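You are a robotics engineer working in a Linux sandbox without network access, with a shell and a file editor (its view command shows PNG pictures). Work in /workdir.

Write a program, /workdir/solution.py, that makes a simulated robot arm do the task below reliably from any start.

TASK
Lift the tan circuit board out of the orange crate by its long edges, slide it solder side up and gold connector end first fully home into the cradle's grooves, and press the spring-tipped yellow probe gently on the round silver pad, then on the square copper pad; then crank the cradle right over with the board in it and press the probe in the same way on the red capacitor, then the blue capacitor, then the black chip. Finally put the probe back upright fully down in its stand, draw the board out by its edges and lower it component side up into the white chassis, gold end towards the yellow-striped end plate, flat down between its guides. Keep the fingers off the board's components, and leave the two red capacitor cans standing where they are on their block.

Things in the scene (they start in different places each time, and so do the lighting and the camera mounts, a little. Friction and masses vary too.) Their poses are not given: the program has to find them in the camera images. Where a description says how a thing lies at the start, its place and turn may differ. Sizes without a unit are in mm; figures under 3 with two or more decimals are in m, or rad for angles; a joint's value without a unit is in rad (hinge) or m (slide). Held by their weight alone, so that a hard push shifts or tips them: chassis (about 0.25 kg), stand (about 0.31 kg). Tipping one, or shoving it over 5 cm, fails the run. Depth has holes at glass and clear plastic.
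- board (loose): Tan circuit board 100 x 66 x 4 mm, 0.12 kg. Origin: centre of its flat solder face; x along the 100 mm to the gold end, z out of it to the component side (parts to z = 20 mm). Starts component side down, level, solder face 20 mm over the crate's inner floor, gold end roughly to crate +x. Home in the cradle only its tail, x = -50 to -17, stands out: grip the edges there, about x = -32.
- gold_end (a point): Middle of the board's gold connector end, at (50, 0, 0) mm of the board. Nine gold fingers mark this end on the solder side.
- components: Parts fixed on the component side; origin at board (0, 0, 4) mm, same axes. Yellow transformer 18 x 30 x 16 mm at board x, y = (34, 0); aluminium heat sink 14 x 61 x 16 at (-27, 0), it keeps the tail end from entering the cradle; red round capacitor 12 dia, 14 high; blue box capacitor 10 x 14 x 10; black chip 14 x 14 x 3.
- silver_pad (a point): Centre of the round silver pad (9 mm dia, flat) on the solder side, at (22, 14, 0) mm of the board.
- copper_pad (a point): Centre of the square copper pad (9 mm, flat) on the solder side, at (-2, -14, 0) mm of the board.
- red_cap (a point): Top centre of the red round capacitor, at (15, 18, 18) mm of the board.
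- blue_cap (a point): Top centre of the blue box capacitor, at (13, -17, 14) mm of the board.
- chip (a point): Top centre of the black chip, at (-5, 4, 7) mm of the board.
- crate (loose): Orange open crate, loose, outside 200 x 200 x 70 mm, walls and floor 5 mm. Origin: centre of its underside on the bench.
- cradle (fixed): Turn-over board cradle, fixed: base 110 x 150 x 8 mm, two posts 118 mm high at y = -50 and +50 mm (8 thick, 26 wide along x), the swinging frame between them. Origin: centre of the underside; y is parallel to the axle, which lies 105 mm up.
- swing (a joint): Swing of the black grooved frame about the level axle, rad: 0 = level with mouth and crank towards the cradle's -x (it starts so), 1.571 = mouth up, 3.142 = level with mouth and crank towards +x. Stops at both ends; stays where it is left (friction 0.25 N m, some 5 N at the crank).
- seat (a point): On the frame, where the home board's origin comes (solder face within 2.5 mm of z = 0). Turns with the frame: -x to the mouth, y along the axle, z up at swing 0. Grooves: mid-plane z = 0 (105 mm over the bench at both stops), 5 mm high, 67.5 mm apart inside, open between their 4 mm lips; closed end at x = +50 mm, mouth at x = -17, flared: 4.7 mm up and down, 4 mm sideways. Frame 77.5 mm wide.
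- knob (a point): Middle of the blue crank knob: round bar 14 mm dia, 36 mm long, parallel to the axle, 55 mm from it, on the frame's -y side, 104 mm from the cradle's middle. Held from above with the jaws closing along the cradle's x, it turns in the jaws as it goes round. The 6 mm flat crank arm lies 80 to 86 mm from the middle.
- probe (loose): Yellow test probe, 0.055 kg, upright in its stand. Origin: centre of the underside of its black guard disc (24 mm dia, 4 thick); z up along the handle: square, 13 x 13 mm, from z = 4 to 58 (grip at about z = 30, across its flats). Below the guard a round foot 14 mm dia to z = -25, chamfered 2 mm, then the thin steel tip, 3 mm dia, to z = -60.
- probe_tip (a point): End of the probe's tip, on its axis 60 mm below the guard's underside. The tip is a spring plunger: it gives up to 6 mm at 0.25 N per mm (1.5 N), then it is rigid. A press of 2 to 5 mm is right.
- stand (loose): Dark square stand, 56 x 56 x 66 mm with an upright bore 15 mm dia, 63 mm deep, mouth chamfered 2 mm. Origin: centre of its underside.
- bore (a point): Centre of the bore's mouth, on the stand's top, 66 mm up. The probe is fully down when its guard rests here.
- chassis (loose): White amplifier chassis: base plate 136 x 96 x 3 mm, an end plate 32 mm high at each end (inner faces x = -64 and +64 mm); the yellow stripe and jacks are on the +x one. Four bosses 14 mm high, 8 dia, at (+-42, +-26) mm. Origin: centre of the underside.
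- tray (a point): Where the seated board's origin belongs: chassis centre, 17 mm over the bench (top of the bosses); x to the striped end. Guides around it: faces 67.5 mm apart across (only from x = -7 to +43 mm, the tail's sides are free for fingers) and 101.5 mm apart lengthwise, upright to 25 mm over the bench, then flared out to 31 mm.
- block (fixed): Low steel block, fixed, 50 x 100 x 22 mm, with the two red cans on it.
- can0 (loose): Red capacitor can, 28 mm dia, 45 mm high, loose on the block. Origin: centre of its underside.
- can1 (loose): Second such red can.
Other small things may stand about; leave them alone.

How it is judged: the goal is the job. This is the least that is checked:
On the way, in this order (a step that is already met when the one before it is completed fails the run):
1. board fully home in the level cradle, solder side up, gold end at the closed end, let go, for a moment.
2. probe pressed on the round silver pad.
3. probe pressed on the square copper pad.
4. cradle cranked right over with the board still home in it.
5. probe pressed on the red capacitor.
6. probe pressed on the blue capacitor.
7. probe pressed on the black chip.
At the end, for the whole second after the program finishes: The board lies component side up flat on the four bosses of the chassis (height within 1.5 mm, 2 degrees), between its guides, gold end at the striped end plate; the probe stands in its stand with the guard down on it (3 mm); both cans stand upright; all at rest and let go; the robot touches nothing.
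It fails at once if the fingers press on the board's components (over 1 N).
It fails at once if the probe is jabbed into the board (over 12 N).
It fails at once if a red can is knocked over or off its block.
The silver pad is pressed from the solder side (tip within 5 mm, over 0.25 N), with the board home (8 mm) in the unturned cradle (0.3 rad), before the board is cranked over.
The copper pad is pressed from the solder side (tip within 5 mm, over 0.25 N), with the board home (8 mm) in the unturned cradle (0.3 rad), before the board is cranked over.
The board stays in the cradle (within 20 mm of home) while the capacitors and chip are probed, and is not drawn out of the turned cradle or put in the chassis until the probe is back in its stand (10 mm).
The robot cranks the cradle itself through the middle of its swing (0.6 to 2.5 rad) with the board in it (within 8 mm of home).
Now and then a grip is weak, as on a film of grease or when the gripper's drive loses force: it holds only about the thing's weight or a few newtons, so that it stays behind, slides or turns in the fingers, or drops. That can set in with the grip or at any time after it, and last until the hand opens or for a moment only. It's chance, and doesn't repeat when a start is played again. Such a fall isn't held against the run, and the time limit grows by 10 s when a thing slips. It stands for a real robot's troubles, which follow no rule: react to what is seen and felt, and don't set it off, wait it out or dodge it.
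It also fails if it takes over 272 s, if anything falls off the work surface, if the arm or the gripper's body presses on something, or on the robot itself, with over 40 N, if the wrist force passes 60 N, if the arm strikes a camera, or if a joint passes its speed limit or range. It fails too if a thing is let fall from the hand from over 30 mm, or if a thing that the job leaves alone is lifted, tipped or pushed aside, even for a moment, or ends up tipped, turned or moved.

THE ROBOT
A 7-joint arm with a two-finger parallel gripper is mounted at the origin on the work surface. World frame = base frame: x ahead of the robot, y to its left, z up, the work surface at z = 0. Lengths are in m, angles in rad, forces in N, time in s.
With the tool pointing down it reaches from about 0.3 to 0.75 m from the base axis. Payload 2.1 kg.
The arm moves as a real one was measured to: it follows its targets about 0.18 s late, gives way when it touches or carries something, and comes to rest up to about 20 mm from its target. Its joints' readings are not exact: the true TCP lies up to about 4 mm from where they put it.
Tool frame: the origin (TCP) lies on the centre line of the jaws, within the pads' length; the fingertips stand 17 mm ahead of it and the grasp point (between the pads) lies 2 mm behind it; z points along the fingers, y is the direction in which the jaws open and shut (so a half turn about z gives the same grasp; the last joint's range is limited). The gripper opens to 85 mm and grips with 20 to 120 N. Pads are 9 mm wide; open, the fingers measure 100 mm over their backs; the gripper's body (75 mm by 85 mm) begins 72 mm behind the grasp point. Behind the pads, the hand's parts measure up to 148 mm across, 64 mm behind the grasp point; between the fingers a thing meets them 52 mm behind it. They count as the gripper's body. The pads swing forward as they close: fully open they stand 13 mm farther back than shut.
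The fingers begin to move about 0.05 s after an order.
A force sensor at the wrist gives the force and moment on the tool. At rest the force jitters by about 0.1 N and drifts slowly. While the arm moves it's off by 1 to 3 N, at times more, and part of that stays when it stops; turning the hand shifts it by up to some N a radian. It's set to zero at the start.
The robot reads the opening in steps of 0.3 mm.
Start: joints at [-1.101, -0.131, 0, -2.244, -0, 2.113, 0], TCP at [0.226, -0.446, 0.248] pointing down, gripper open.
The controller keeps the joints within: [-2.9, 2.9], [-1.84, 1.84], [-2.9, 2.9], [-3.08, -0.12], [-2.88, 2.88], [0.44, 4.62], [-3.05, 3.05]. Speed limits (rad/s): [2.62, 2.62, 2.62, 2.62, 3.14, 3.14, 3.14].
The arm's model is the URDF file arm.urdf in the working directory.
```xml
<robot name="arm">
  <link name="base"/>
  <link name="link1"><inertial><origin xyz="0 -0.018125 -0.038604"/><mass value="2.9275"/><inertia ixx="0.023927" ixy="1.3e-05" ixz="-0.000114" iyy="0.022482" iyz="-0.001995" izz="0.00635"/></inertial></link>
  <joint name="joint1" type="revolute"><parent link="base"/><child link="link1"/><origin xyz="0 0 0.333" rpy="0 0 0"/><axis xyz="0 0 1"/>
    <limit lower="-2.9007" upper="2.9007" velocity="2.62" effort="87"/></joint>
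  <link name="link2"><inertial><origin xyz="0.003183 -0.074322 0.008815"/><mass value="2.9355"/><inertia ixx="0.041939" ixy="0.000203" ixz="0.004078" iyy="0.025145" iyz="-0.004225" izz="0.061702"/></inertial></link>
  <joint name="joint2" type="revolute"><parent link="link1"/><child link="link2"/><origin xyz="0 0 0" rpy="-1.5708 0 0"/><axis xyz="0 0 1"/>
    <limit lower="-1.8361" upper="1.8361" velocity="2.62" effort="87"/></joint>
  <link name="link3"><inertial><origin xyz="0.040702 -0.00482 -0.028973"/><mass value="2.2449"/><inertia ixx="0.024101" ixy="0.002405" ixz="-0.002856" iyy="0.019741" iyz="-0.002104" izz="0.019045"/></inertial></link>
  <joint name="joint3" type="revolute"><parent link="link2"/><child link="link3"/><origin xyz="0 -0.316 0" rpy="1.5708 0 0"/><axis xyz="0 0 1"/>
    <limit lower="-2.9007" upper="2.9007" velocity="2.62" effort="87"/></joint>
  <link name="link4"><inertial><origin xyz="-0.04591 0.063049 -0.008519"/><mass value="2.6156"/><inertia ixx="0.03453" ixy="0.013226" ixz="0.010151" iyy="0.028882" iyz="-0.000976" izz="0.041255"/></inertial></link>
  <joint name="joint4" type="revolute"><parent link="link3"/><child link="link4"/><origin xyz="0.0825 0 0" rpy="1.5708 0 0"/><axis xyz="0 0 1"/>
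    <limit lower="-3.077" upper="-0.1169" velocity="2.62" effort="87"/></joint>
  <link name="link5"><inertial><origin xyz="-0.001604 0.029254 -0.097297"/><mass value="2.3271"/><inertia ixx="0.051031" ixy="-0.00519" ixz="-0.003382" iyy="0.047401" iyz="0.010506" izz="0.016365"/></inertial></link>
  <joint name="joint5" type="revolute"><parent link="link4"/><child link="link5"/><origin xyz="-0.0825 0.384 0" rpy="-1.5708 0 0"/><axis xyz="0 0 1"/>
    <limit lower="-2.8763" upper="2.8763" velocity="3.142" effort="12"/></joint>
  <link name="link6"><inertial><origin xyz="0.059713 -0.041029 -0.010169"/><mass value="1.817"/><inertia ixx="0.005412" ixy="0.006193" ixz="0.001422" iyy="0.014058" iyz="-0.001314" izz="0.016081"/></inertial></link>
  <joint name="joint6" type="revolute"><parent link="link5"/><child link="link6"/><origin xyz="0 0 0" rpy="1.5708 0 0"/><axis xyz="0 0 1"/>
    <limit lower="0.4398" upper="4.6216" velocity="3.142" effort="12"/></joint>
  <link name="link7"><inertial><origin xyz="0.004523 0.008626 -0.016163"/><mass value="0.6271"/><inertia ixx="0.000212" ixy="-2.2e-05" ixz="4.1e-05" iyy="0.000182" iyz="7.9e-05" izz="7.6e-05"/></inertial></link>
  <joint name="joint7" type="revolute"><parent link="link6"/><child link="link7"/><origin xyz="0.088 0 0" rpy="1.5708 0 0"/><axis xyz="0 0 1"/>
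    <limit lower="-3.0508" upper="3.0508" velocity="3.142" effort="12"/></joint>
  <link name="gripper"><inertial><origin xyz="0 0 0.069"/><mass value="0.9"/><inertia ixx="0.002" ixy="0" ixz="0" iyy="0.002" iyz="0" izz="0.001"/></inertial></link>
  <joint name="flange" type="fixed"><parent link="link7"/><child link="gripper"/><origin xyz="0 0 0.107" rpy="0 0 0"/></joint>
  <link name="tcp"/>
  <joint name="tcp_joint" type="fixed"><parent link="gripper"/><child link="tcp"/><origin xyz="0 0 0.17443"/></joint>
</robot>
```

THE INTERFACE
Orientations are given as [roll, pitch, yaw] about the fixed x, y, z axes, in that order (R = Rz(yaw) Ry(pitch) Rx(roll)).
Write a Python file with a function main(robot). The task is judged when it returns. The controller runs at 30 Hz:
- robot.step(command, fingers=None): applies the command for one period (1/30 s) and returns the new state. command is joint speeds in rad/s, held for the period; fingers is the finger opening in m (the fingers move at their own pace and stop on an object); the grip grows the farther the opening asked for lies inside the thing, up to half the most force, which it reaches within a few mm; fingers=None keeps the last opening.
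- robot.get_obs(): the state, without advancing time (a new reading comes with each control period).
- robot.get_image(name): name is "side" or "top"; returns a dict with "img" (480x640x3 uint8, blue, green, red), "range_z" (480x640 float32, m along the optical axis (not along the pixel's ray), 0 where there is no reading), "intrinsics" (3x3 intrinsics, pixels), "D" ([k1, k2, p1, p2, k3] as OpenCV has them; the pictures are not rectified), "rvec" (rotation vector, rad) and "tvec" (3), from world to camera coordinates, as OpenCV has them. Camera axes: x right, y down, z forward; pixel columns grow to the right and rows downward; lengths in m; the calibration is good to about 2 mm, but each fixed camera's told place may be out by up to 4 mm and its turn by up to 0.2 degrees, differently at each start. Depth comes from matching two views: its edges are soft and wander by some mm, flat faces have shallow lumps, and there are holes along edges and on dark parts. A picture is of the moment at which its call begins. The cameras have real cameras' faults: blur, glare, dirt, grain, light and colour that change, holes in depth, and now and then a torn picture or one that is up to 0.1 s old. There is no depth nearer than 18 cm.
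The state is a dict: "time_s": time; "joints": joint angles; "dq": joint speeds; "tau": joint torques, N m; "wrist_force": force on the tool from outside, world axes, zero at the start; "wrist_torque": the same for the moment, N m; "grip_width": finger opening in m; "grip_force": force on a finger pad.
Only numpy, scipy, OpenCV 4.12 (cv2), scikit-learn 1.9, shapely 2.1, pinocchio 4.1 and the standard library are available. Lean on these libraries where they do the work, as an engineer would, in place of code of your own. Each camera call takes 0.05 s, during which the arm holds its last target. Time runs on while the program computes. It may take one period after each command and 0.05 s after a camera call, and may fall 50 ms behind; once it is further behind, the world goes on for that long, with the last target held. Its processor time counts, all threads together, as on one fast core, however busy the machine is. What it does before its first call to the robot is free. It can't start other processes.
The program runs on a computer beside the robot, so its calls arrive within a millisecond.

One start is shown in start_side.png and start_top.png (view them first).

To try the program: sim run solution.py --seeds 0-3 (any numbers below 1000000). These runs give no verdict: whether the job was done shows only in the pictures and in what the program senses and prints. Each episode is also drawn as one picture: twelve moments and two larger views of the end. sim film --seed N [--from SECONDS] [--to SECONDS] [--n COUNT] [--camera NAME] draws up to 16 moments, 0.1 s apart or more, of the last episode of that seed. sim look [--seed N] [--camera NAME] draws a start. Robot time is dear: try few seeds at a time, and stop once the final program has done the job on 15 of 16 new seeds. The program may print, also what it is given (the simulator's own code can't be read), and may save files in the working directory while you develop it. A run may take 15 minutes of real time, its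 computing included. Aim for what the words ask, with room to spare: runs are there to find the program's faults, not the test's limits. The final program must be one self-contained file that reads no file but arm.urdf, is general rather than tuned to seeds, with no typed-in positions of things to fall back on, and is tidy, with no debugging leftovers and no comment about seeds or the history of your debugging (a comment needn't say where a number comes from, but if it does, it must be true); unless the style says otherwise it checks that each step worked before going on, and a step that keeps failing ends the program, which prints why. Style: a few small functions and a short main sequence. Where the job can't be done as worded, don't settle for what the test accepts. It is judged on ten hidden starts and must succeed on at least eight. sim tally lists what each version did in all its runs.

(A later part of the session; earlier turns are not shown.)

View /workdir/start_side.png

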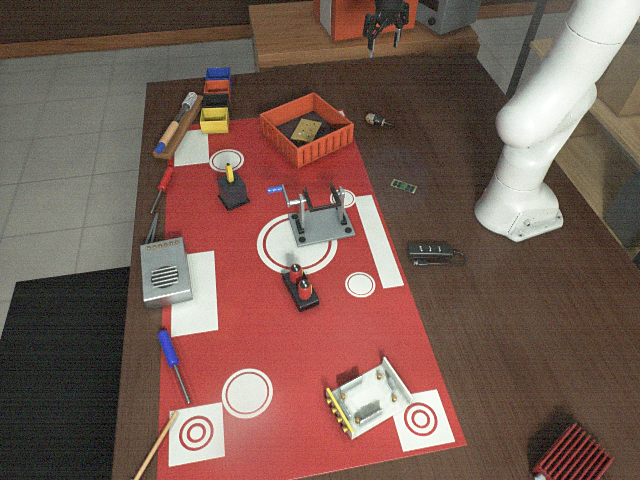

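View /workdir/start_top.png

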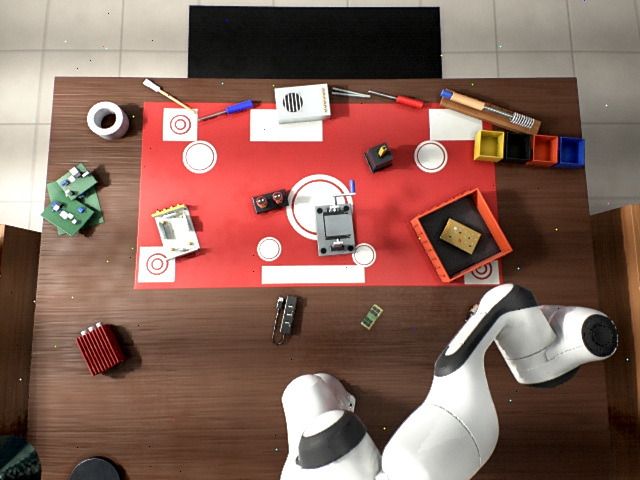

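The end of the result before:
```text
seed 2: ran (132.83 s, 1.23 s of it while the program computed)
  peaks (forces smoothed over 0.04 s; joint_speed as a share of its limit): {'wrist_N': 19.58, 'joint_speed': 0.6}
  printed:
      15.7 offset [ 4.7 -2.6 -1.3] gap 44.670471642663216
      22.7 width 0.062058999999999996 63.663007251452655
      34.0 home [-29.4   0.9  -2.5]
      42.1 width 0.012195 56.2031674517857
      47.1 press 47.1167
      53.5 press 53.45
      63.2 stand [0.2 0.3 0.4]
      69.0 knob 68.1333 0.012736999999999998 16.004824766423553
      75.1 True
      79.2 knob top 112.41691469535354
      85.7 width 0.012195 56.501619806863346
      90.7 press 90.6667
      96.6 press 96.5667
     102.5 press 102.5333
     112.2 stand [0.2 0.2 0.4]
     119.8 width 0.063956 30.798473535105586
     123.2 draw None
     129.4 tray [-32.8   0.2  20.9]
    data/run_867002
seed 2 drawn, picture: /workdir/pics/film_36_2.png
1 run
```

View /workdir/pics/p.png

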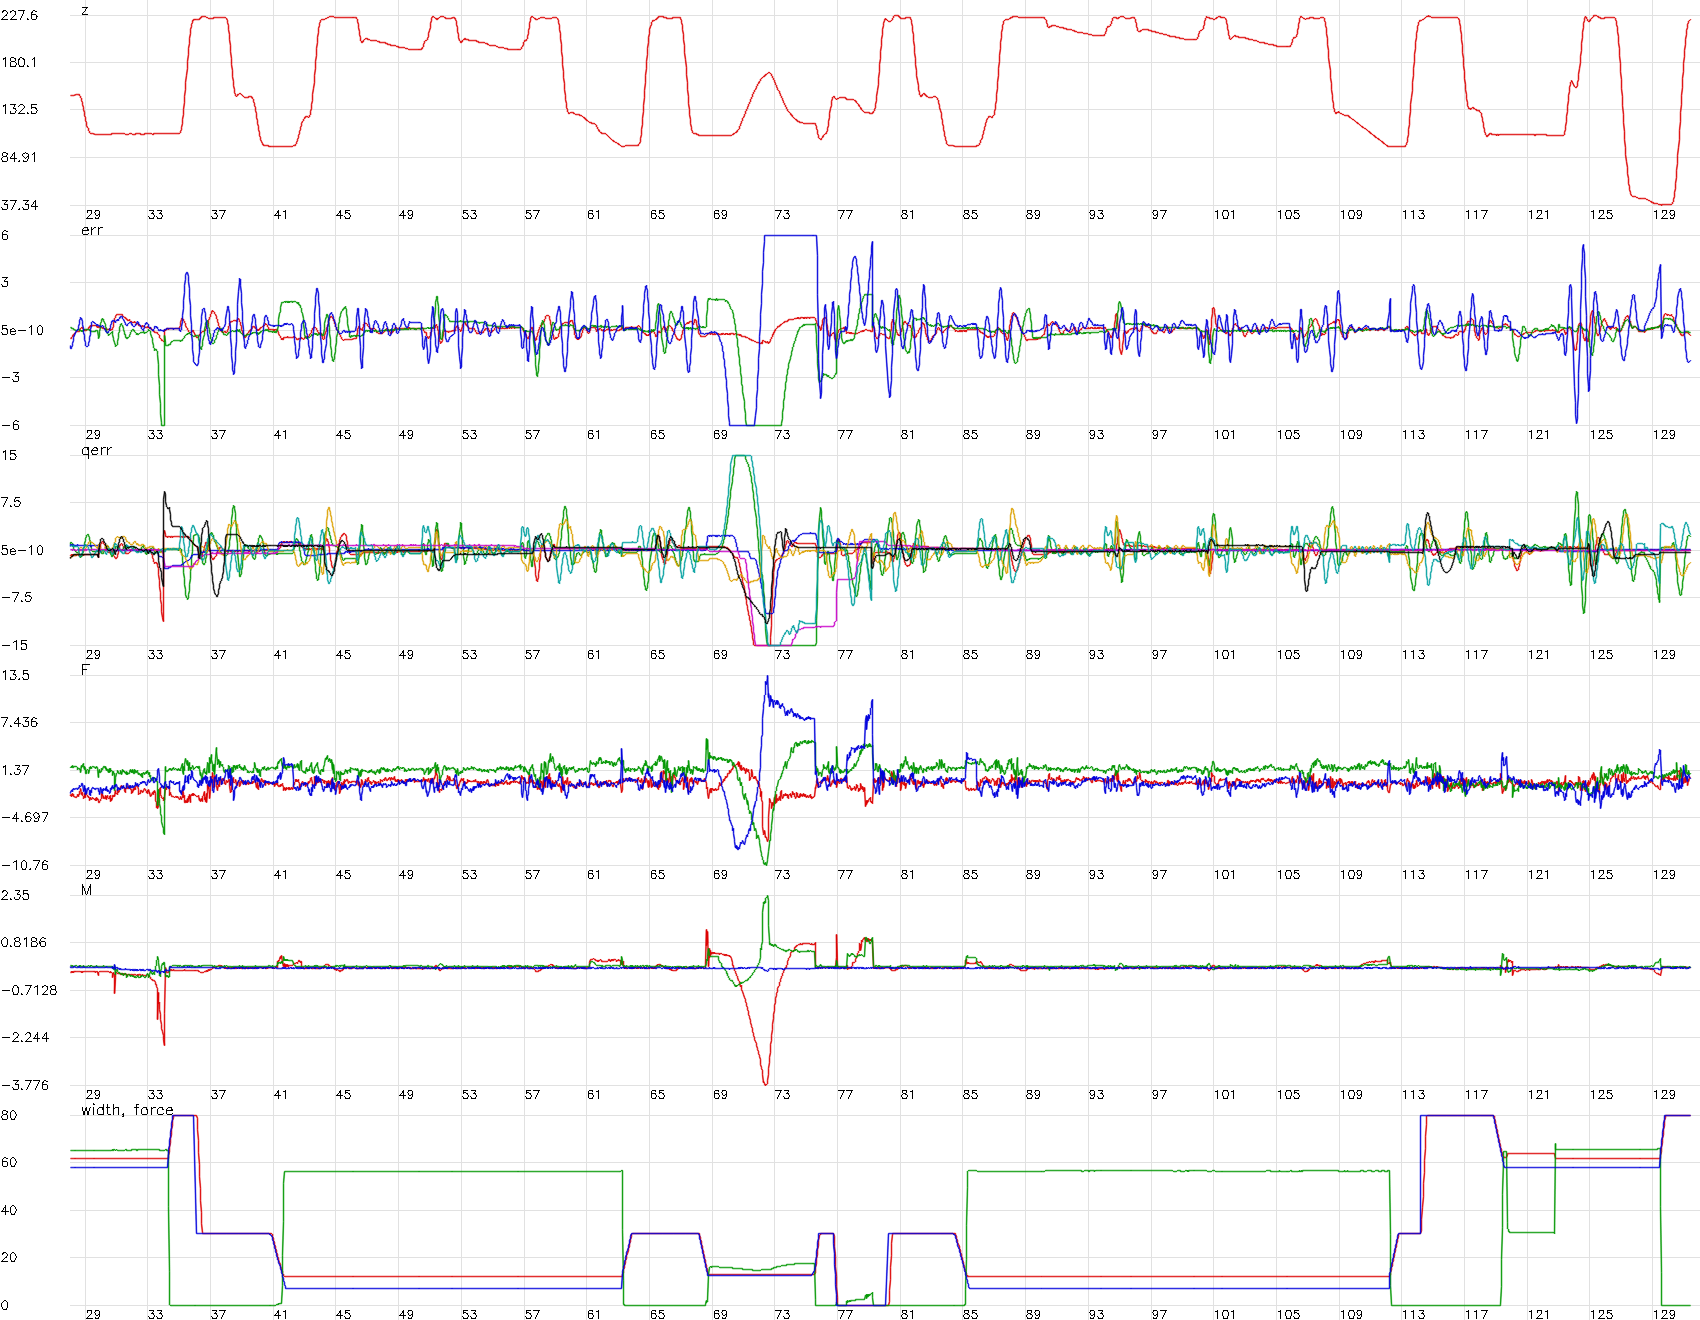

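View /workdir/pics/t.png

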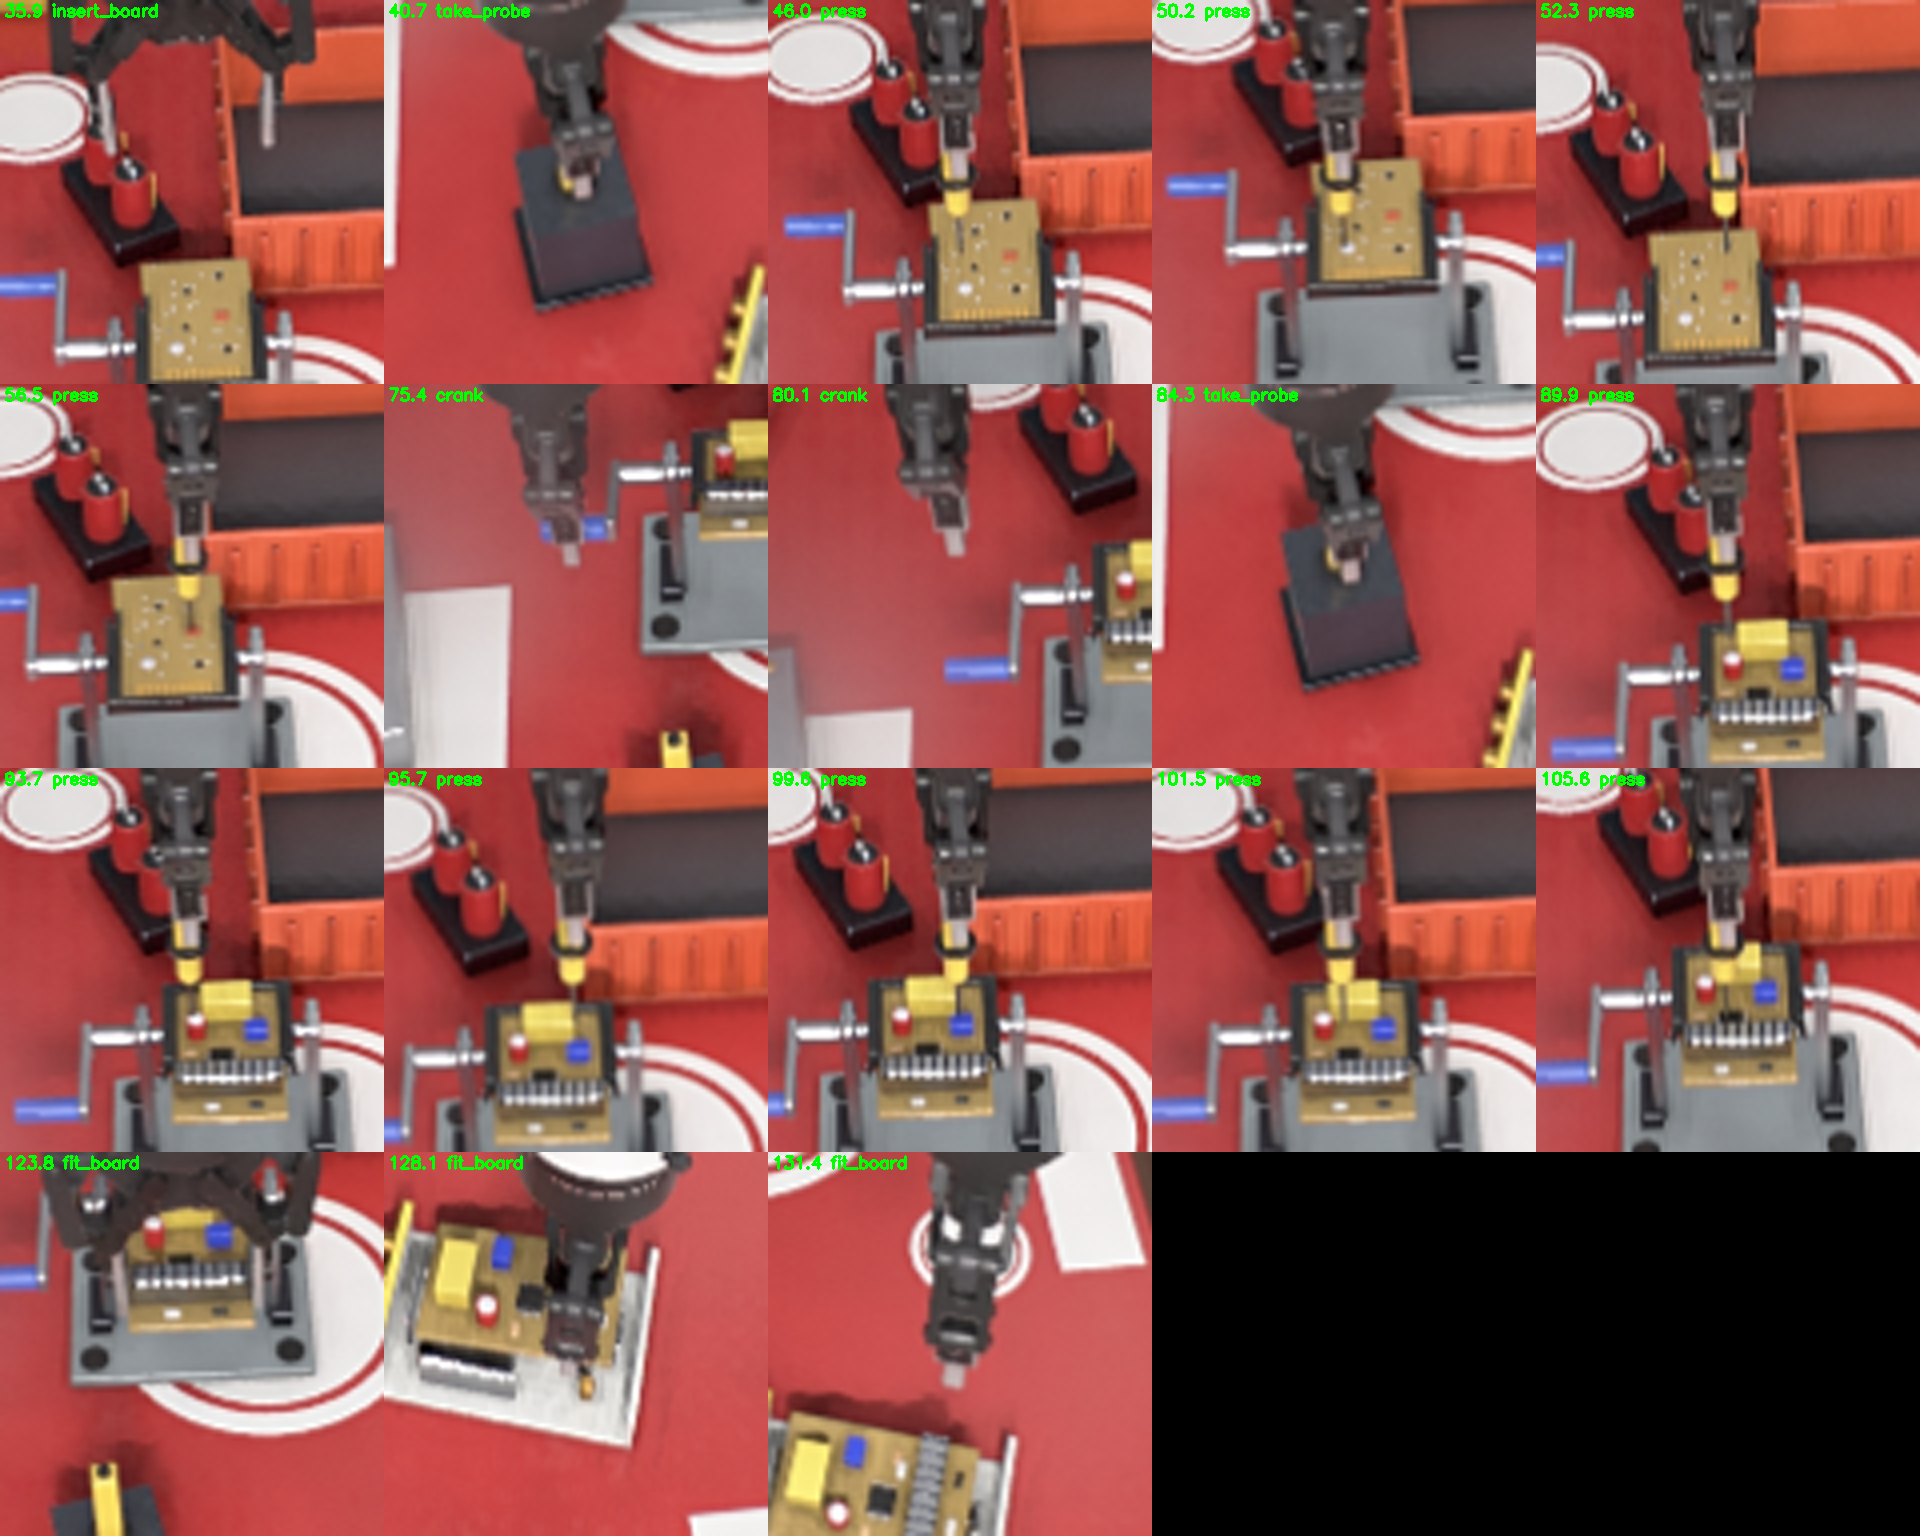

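```bash
cd /workdir; cat > dev/pp.py <<'E'
import sys,pickle; sys.path.insert(0,'dev'); from plot import *
L,sc=pickle.load(open(f'data/r{sys.argv[1]}.log','rb'))
idx=np.concatenate([np.nonzero((L[:,0]>t-1)&(L[:,0]<t+4))[0] for t in map(float,sys.argv[2:])]); L=L[idx]
f=np.convolve(L[:,11],np.ones(7)/7,'same')
plot(np.arange(len(L))/30,[('z',L[:,3]*1e3),('Fz',np.clip(np.c_[L[:,11],f],-2,2)),('M',L[:,12:15])],H=330)
E
python3 dev/pp.py 2 47.1 53.5 90.7 96.6 102.5
cat > dev/ih.py <<'E'
import sys,pickle; sys.path.insert(0,'.'); import solution as S, numpy as np, cv2
from solution import *
np.set_printoptions(precision=1,suppress=True)
def looks(seed):
    out=[]
    for l in pickle.load(open(f'data/r{seed}.img','rb')):
        v=S.View.__new__(S.View); v.img=l['img'].astype(np.float32); v.depth=l['depth']/1e4; v.K=l['K']; v.T=l['T']; v.l=l; out.append(v)
    sc=S.Scene.__new__(S.Scene); vars(sc).update(pickle.load(open(f'data/r{seed}.log','rb'))[1])
    return out,sc
if __name__=='__main__':
  V,sc=looks(sys.argv[1])
  for v in V:
    t=v.l['t']; H=v.l['hand']
    if v.l['by']=='insert_board' and t<31:
        x=fit(lambda x:[(v,BOARD,H@pose(x[0],x[3],3*MM+x[1],pitch=x[2])@pose(33*MM,0,-2*MM))],np.zeros(4),np.array([.003,.002,.1,.002]))
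        print(t,'inhand',x*[1e3,1e3,57.3,1e3])
    elif 31<t<80 and v.l['by'] in('insert_board','press') or t>80 and v.l['by'] in ('press','crank'):
        x=fit(lambda x:[(v,BOARD,sc.seat(0 if t<70 else np.pi)@pose(x[0],x[1]))],np.zeros(2),np.array([.005,.005]))
        print(t,'seat',x*1e3,end=' ')
        x=fit(lambda x:[(v,PROBE[:2],H@pose(x[0],0,x[1],pitch=x[2])@pose(z=30*MM,roll=np.pi))],np.zeros(3),np.array([.003,.003,.05]))
        print('probe',x*[1e3,1e3,57.3])
E
python3 dev/ih.py 2
```

View /workdir/pics/p.png

```text
23.65 inhand [ 0.1  0.1 -2.9 -0.1]
28.2667 inhand [-0.8 -0.4 -0.3 -0.4]
29.45 inhand [-0.9 -0.5 -0.4 -0.4]
35.9333 seat [-0.3  3.5] probe [4.1 3.1 2.6]
46.0 seat [-0.2  3.5] probe [ 2.4 -4.7 -0.8]
50.1833 seat [-0.2  3.5] probe [ 3.  -5.2 -1.2]
52.3 seat [-0.3  3.5] probe [ 1.4 -3.4  0.9]
56.5167 seat [-0.3  3.5] probe [ 1.8 -4.7  1.4]
80.0833 seat [5.1 2.1] probe [-0.2  0.8  0.1]
89.9167 seat [5.1 2.2] probe [ 4.6 -3.2 -3.5]
93.7333 seat [5.3 3.2] probe [ 6.8 -2.9 -6.7]
95.65 seat [4.9 2.2] probe [ 1.3 -3.8  0.7]
99.6333 seat [4.6 2.2] probe [ 1.1 -5.   1.4]
101.45 seat [4.8 1.6] probe [ 2.1  6.6 -0.5]
105.6 seat [2.  1.8] probe [ 1.  -3.7  1.3]
```

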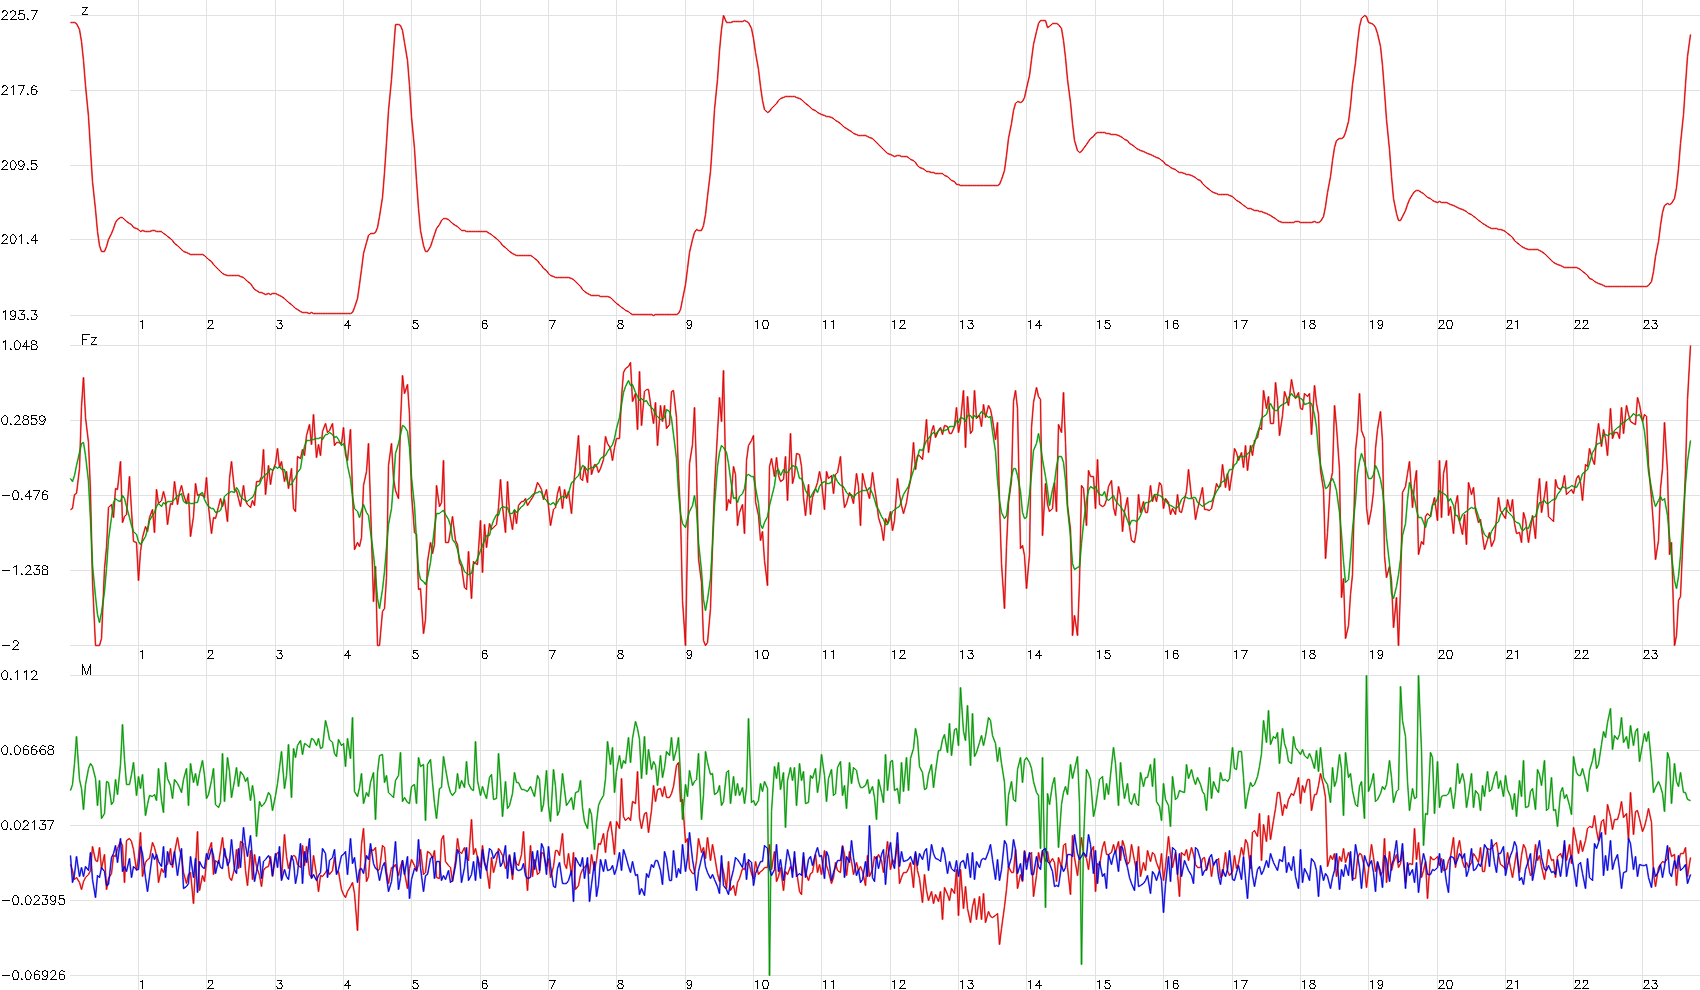

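```bash
cd /workdir; cat > dev/ov.py <<'E'
import sys; sys.path.insert(0,'dev'); from ih import *
def draw(view,items,c,k=10,r=30):
    c=view.project(c).astype(int); o=c-r
    im=cv2.resize(cv2.getRectSubPix(np.clip(view.img,0,255).astype(np.uint8),(2*r+1,2*r+1),tuple(map(float,c))),None,fx=k,fy=k,interpolation=cv2.INTER_CUBIC)
    for parts,T in items:
        p,n=outline(view,parts,T,1.0)
        for uv in view.project(apply(T,p)): cv2.circle(im,tuple(np.round((uv-o+.5)*k-.5).astype(int)),1,(0,255,0),-1)
    return im
if __name__=='__main__':
  V,sc=looks(2); g=lambda t:min(V,key=lambda v:abs(v.l['t']-t))
  SU=BOARD+[drum(22,14,4.5,-.1,0),box(-6.5,2.5,-18.5,-9.5,-.1,0)]
  CU=BOARD+[box(25,43,-15,15,4,20),drum(15,18,6,4,18),box(8,18,-24,-10,4,14),box(-12,2,-3,11,4,7),box(-34,-20,-30.5,30.5,4,20)]
  P=lambda v:v.l['hand']@pose(z=30*MM,roll=np.pi)
  a=[draw(g(35.9),[(SU,sc.seat(0))],at(sc.seat(0),0,0,0)),draw(g(80),[(CU,sc.seat(np.pi))],at(sc.seat(np.pi),0,0,0)),draw(g(29.4),[(SU,g(29.4).l['hand']@pose(33*MM,0,1*MM))],at(g(29.4).l['hand'],33,0,0))]
  b=[draw(g(t),[(PROBE,P(g(t)))],at(P(g(t)),0,0,-10)) for t in (46,52.3,95.7)]
  cv2.imwrite('pics/t.png',np.vstack([np.hstack(a),np.hstack(b)]))
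E
python3 dev/ov.py
```

View /workdir/pics/t.png

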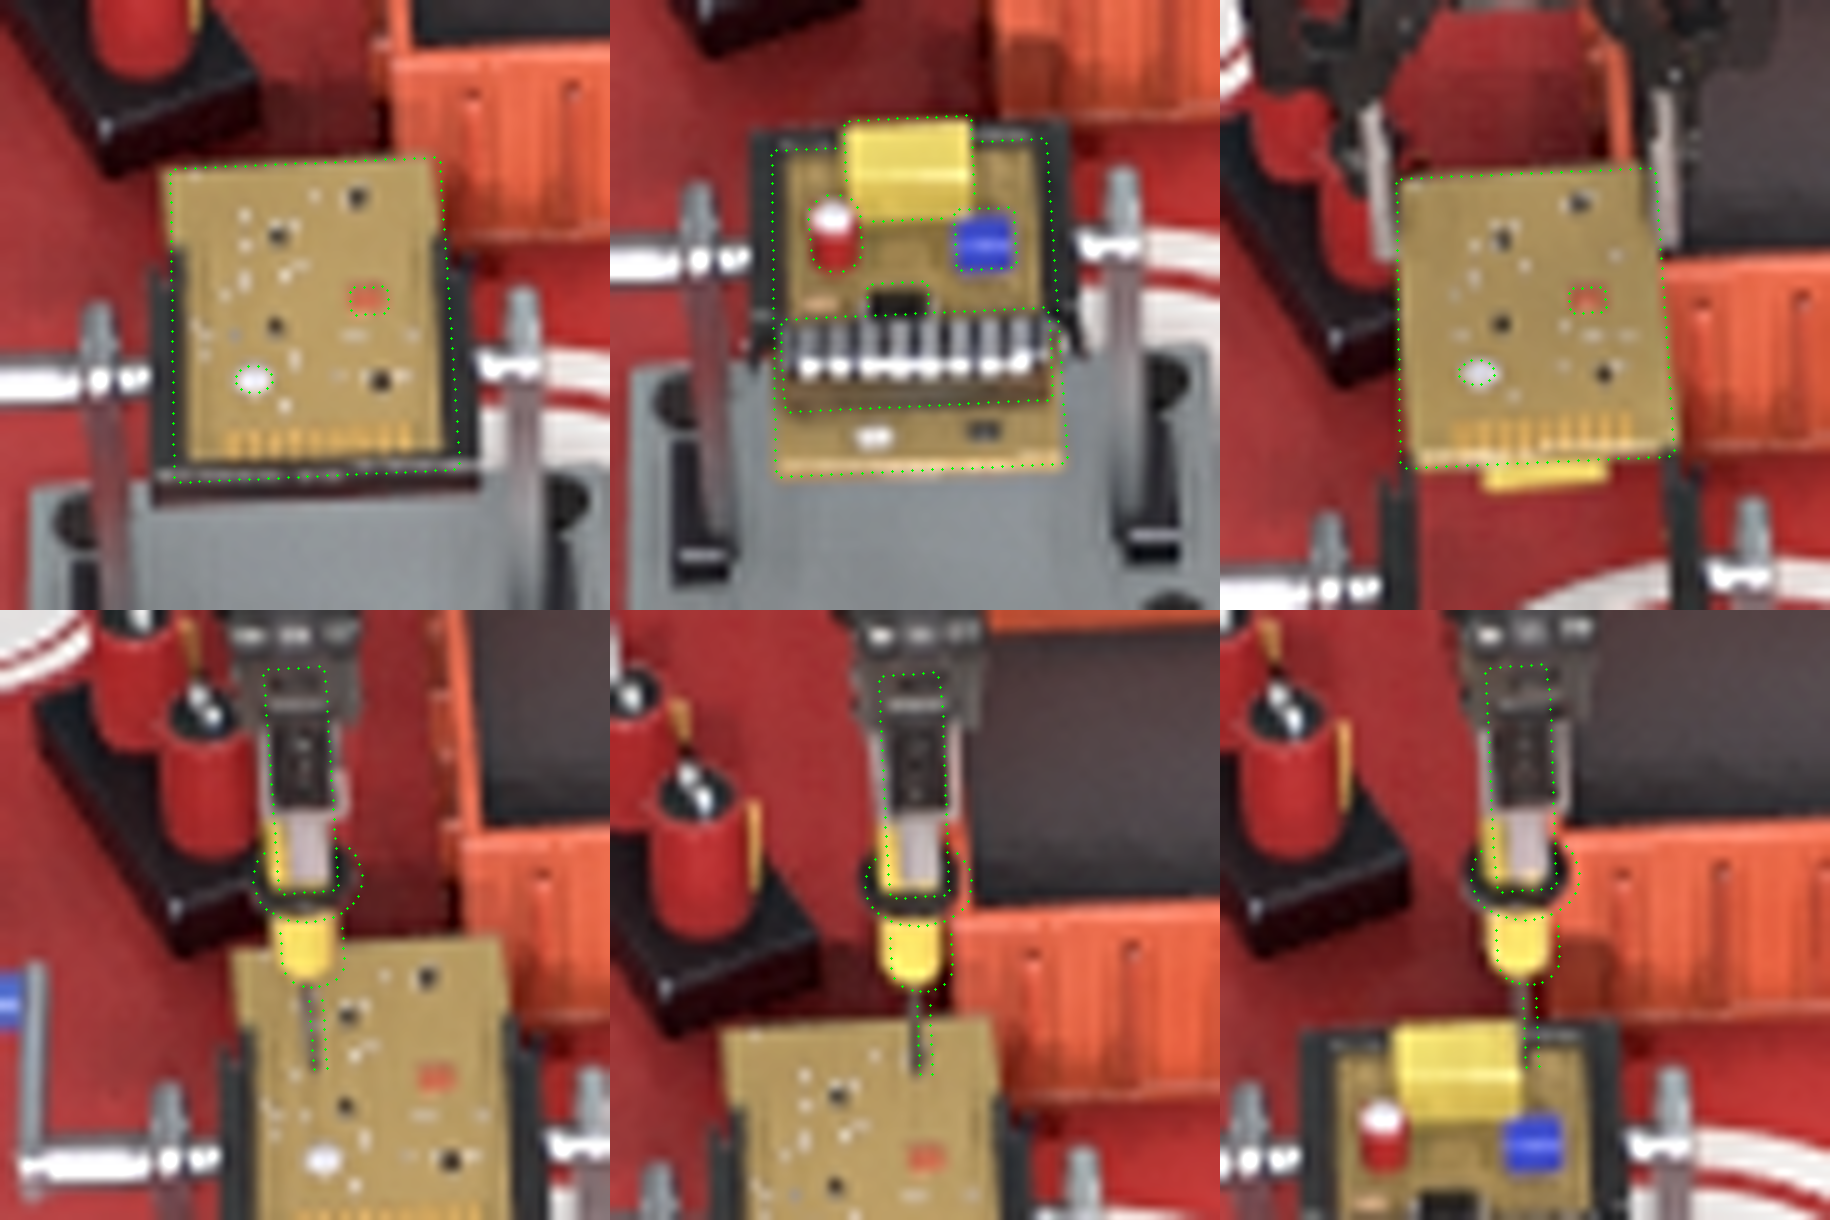

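```bash
cd /workdir; cat > dev/t1.py <<'E'
import sys; sys.path.insert(0,'dev'); from ih import *
np.set_printoptions(precision=2,suppress=True,linewidth=160)
L,sc=pickle.load(open('data/r2.log','rb')); C=sc['cradle']; Ci=np.linalg.inv(C)
for a,b in ((8.4,9.0),(10.6,11.1),(12.4,13.1),(15.15,15.5),(33.0,34.8),(41.1,41.8),(68.2,68.9)):
    print()
    for r in L[(L[:,0]>a)&(L[:,0]<b)][::2]: print('%.2f'%r[0],apply(Ci,r[1:4])*1e3,r[9:12]@C[:3,:3],r[12:15]@C[:3,:3],'%.1f %.1f'%(r[15]*1e3,r[16]))
E
python3 dev/t1.py
```

```text

8.42 [  7.88  22.07 115.03] [-0.85 -0.01 -0.11] [-0.04  0.    0.01] 0.0 0.0
8.48 [  7.86  22.82 115.05] [-1.05 -0.31 -0.05] [-0.04  0.01  0.03] 0.0 0.0
8.55 [  7.8   23.64 114.99] [-0.93  0.02 -0.36] [-0.04  0.01  0.01] 0.0 0.0
8.62 [  7.76  24.44 114.96] [-1.24  0.39 -0.43] [-0.04  0.    0.02] 0.0 0.0
8.68 [  7.75  24.68 115.05] [-1.02 -0.61 -0.51] [-0.23  0.03  0.01] -0.0 0.3
8.75 [  7.78  24.76 115.02] [-1.15 -0.84 -0.73] [-0.37  0.04  0.02] -0.0 0.5
8.82 [  7.79  24.95 115.04] [-1.33 -3.38 -2.43] [-1.05  0.04 -0.01] -0.0 1.8
8.88 [  7.78  24.97 115.05] [-1.41 -3.53 -2.53] [-1.11  0.08 -0.  ] -0.0 1.8
8.95 [  7.8   24.55 115.06] [-1.03  0.85 -0.36] [0.01 0.01 0.  ] -0.0 0.0

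10.62 [  8.32 -17.54 114.89] [-0.93  0.43 -0.29] [-0.04 -0.    0.02] 0.0 0.0
10.68 [  8.43 -18.34 114.8 ] [-0.51  0.34 -0.3 ] [-0.04  0.01  0.02] 0.0 0.0
10.75 [  8.44 -19.16 114.75] [-0.61  0.08 -0.39] [-0.05  0.01  0.02] 0.0 0.0
10.82 [  8.38 -19.39 114.66] [-0.81  0.89  0.38] [ 0.17 -0.06  0.02] -0.0 0.3
10.88 [  8.37 -19.49 114.78] [-0.85  1.69 -0.1 ] [ 0.25 -0.07  0.  ] -0.0 0.5
10.95 [  8.39 -19.6  114.76] [-0.86  2.62  0.77] [ 0.67 -0.07  0.02] -0.0 1.3
11.02 [  8.38 -19.72 114.72] [-0.84  4.37  1.91] [ 1.05 -0.1   0.01] -0.0 2.0
11.08 [  8.36 -19.76 114.82] [-0.8   3.98  0.62] [ 1.03 -0.13  0.02] -0.0 1.9

12.42 [ 20.79   0.13 115.1 ] [-0.91  0.17  0.07] [-0.02  0.01  0.02] 0.0 0.0
12.48 [ 21.62   0.08 115.07] [-1.25  0.14 -0.15] [-0.05 -0.    0.02] 0.0 0.0
12.55 [ 22.39   0.01 115.03] [-1.31  0.19 -0.23] [-0.05  0.    0.01] 0.0 0.0
12.62 [ 23.13  -0.08 114.99] [-2.59  0.34  0.19] [-0.    0.53  0.02] 0.0 1.0
12.68 [ 23.04  -0.05 114.92] [-2.24  0.89  0.46] [0.04 0.26 0.03] -0.0 0.4
12.75 [ 23.17  -0.04 114.94] [-2.68  0.48  0.21] [0.01 0.49 0.03] -0.0 0.9
12.82 [ 23.18  -0.04 114.94] [-2.99  0.72  0.21] [0.   0.52 0.02] -0.0 0.9
12.88 [ 23.3   -0.04 114.98] [-3.85  0.53  0.12] [-0.04  0.81  0.02] -0.0 1.4
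12.95 [ 23.33  -0.04 114.98] [-4.68  0.47  0.39] [0.   0.95 0.02] -0.0 1.7
13.02 [ 22.7   -0.08 114.96] [-0.63  0.55 -0.05] [-0.04 -0.03  0.02] -0.0 0.0
13.08 [ 20.58  -0.16 114.91] [-0.16  0.06 -0.19] [-0.04 -0.05  0.02] 0.0 0.0

15.18 [ -0.14  50.19 137.82] [-0.42  0.9   0.17] [-0.04  0.    0.01] 0.0 0.0
15.25 [ -0.15  50.12 137.03] [-0.58  0.7  -0.08] [-0.04  0.02  0.02] 0.0 0.0
15.32 [ -0.13  49.91 136.26] [-0.61  3.71 10.44] [1.19 0.07 0.02] 0.0 5.5
15.38 [ -0.11  49.83 136.31] [-0.43  1.75  2.63] [0.36 0.04 0.02] -0.0 1.2
15.45 [ -0.11  49.83 136.5 ] [-0.64  0.15  0.06] [-0.03  0.01 -0.01] -0.0 0.0

33.03 [-57.89  -1.4  108.69] [0.97 1.38 0.14] [-0.24  0.24 -0.05] 61.8 65.3
33.10 [-56.5   -1.33 108.55] [ 0.93  1.71 -0.27] [-0.28  0.28 -0.08] 61.8 65.3
33.17 [-55.27  -1.39 108.55] [ 0.63  1.98 -0.04] [-0.14  0.3  -0.05] 61.8 65.3
33.23 [-54.21  -1.37 108.48] [-0.03  1.83  0.15] [-0.17  0.37 -0.07] 61.8 65.3
33.30 [-53.21  -1.32 108.41] [0.13 1.55 0.46] [-0.18  0.39 -0.08] 61.8 65.4
33.37 [-52.26  -1.26 108.5 ] [ 0.25  1.38 -0.19] [-0.21  0.39 -0.09] 61.8 65.3
33.43 [-51.1   -1.25 108.74] [ 0.38  1.2  -0.21] [-0.18  0.41 -0.09] 61.8 65.3
33.50 [-49.72  -1.25 108.82] [-0.01  2.5   0.35] [ 0.03  0.54 -0.09] 61.8 65.3
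33.57 [-48.44  -1.31 108.82] [-0.19  3.36  0.06] [ 0.22  0.61 -0.1 ] 61.8 65.3
33.63 [-47.37  -1.26 108.72] [-3.26  3.45  1.31] [ 0.3   1.68 -0.15] 61.8 65.4
33.70 [-47.31  -1.2  108.68] [-2.27  2.83  1.61] [ 0.14  1.14 -0.08] 61.8 65.4
33.77 [-47.23  -1.   108.8 ] [-2.91  1.05 -0.26] [-0.3   1.33 -0.17] 61.8 65.2
33.83 [-47.11  -0.92 109.05] [-4.19  1.58 -0.49] [-0.17  1.66 -0.15] 61.8 65.2
33.90 [-46.96  -0.91 109.06] [-5.3   2.   -0.82] [-0.02  1.94 -0.13] 61.8 65.2
33.97 [-46.87  -0.89 109.03] [-6.19  1.97 -0.98] [ 0.02  2.18 -0.15] 61.8 65.2
34.03 [-46.79  -0.93 109.06] [-7.    2.11 -0.9 ] [ 0.09  2.49 -0.15] 61.8 65.2
34.10 [-47.64  -0.9  109.07] [ 1.78  0.9  -0.12] [-0.25 -0.   -0.06] 61.8 65.3
34.17 [-47.84  -0.94 109.08] [ 1.12  1.1  -0.5 ] [-0.27  0.06 -0.1 ] 61.8 65.3
34.23 [-47.83  -0.99 109.13] [ 1.1   0.81 -0.82] [-0.3   0.13 -0.08] 61.8 65.3
34.30 [-47.82  -1.   109.12] [ 1.23  0.88 -0.74] [-0.29  0.13 -0.09] 61.8 65.3
34.37 [-47.77  -0.99 109.1 ] [ 1.49  0.9  -1.04] [-0.3   0.09 -0.08] 64.8 14.1
34.43 [-47.77  -1.01 109.12] [1.45 1.61 0.02] [0.05 0.07 0.02] 68.3 0.0
34.50 [-47.62  -0.99 109.11] [ 1.26  1.96 -0.18] [0.04 0.07 0.01] 71.8 0.0
34.57 [-47.61  -1.   109.12] [ 1.49  2.05 -0.26] [0.06 0.07 0.01] 75.6 0.0
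34.63 [-47.51  -1.03 109.14] [ 1.66  2.11 -0.11] [0.07 0.07 0.02] 79.1 0.0
34.70 [-47.54  -1.   109.1 ] [ 1.31  2.15 -0.5 ] [0.06 0.07 0.02] 79.9 0.0
34.77 [-47.55  -1.01 109.12] [ 1.54  2.07 -0.45] [0.07 0.09 0.02] 79.9 0.0

41.13 [209.8  -46.22  96.29] [ 1.74  0.45 -0.16] [0.05 0.   0.  ] 24.7 0.0
41.20 [209.78 -46.23  96.31] [ 1.68  0.47 -0.29] [ 0.07 -0.03  0.01] 23.0 0.0
41.27 [209.87 -46.2   96.27] [ 1.58  0.33 -0.28] [ 0.06 -0.01 -0.01] 21.4 0.1
41.33 [210.21 -46.06  96.26] [2.47 0.71 0.66] [ 0.17 -0.24 -0.01] 19.8 0.5
41.40 [210.91 -45.81  96.26] [2.54 0.83 0.68] [ 0.17 -0.28 -0.01] 17.9 0.5
41.47 [211.3  -45.69  96.29] [2.67 0.82 0.22] [ 0.15 -0.3  -0.01] 16.3 0.5
41.53 [211.63 -45.56  96.27] [2.51 0.55 0.75] [ 0.22 -0.39 -0.02] 14.6 0.8
41.60 [211.59 -45.56  96.27] [2.12 0.61 1.61] [ 0.2  -0.19 -0.  ] 13.3 20.7
41.67 [211.63 -45.64  96.36] [1.68 1.26 2.93] [ 0.36 -0.11  0.  ] 12.5 51.0
41.73 [211.68 -45.68  96.4 ] [2.03 1.   2.24] [ 0.27 -0.12  0.  ] 12.2 56.2

68.23 [ -54.82 -105.65  106.91] [ 1.25 -0.26  0.28] [0.02 0.01 0.01] 28.5 0.0
68.30 [ -54.83 -105.61  106.8 ] [ 1.43  0.1  -0.09] [0.05 0.   0.01] 26.6 0.0
68.37 [ -54.82 -105.58  106.76] [1.28 0.03 0.07] [0.04 0.   0.  ] 24.7 0.0
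68.43 [ -54.84 -105.6   106.78] [ 1.12 -0.03  0.03] [ 0.04  0.01 -0.02] 22.5 0.0
68.50 [ -54.83 -105.59  106.73] [ 1.3  -0.24  0.05] [ 0.05  0.01 -0.01] 20.6 0.0
68.57 [ -54.83 -105.61  106.79] [ 1.32 -0.02 -0.01] [ 0.05 -0.01  0.01] 18.7 0.0
68.63 [ -54.76 -105.62  106.78] [5.37 0.59 0.66] [ 0.19 -1.23 -0.02] 16.8 2.0
68.70 [ -53.7  -105.67  106.78] [4.29 0.99 1.05] [ 0.26 -0.79 -0.02] 14.9 1.3
68.77 [ -53.03 -105.72  106.81] [2.02 2.29 2.69] [ 0.63 -0.02 -0.01] 13.0 12.8
68.83 [ -53.05 -105.69  106.87] [2.8  1.45 1.15] [ 0.4  -0.33 -0.  ] 12.7 16.0
```

```bash
cd /workdir; cat > dev/exp1.py <<'E'
import sys; sys.dont_write_bytecode=True; sys.path.insert(0,'/workdir')
from solution import *
def main(robot):
    arm=Arm(robot); arm.go([0.1,-0.49,0.25]); arm.wait(.2); scene=Scene(robot); C=scene.cradle; Ci=np.linalg.inv(C)
    x,y=C[:3,0],C[:3,1]; calibrate(arm,scene)
    def t(start,d):
        arm.go(at(C,*start)); m=arm.feel(d,.022,.015,2); arm.go(at(C,*start)); return np.round(apply(Ci,m)/MM,1)
    for k in (-2,0):
        arm.over(at(C,0,0,0),nearest(heading(C),np.pi/2,np.pi)+k*np.pi/2,.15)
        arm.go(at(C,8,0,115))
        print(k,'y+',t((8,15,115),y),'y-',t((8,-15,115),-y),'end',t((20,0,115),x))
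        arm.rise(.15); arm.go(at(C,-25,52,150)); a=t((-25,52,125),x); arm.rise(.15); arm.go(at(C,25,52,150)); print('post',a,t((25,52,125),-x)); arm.rise(.15)
E
sim run dev/exp1.py --seeds 2-4
```

```text
seed 2: ran (44.89 s, 1.29 s of it while the program computed)
  peaks (forces smoothed over 0.04 s; joint_speed as a share of its limit): {'wrist_N': 5.34, 'joint_speed': 0.5}
  printed:
    offset [ 4.3 -3.  -1.2] gap 44.68936516085537
    -2 y+ [  7.6  22.4 114.9] y- [  8.  -22.1 115.4] end [ 28.3   0.2 115. ]
    post [-16.   52.2 124.6] [ 22.9  51.6 126. ]
    0 y+ [  8.   22.2 115.1] y- [  8.3 -22.4 115.4] end [2.83e+01 1.00e-01 1.15e+02]
    post [-15.9  52.2 124.6] [ 23.2  51.6 126.1]
seed 3: ran (44.53 s, 1.19 s of it while the program computed)
  peaks (forces smoothed over 0.04 s; joint_speed as a share of its limit): {'wrist_N': 7.48, 'joint_speed': 0.6}
  printed:
    offset [ 1.8  2.8 -0.8] gap 44.60281576158088
    -2 y+ [  8.1  22.2 115.5] y- [  8.1 -22.3 115. ] end [ 28.2   0.  114.9]
    post [-16.4  52.3 124.5] [ 22.8  51.9 125.8]
    0 y+ [  8.   22.2 115.5] y- [  8.  -22.2 114.9] end [ 28.2   0.  114.9]
    post [-16.4  52.3 124.6] [ 22.7  51.8 125.8]
seed 4: ran (44.36 s, 1.23 s of it while the program computed)
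  peaks (forces smoothed over 0.04 s; joint_speed as a share of its limit): {'wrist_N': 7.47, 'joint_speed': 0.54}
  printed:
    offset [ 3.5  5.8 -0.8] gap 44.55802385198634
    -2 y+ [  8.   22.4 115.5] y- [  8.2 -22.2 114.9] end [2.820e+01 1.000e-01 1.151e+02]
    post [-16.5  52.3 124.7] [ 22.7  51.7 125.7]
    0 y+ [  8.   22.1 115.6] y- [  8.4 -22.3 114.9] end [2.82e+01 1.00e-01 1.15e+02]
    post [-16.5  52.3 124.6] [ 22.8  51.7 125.7]
seed 2 drawn, picture: /workdir/pics/film_39_2.png
seed 3 drawn, picture: /workdir/pics/film_39_3.png
seed 4 drawn, picture: /workdir/pics/film_39_4.png
3 run
```

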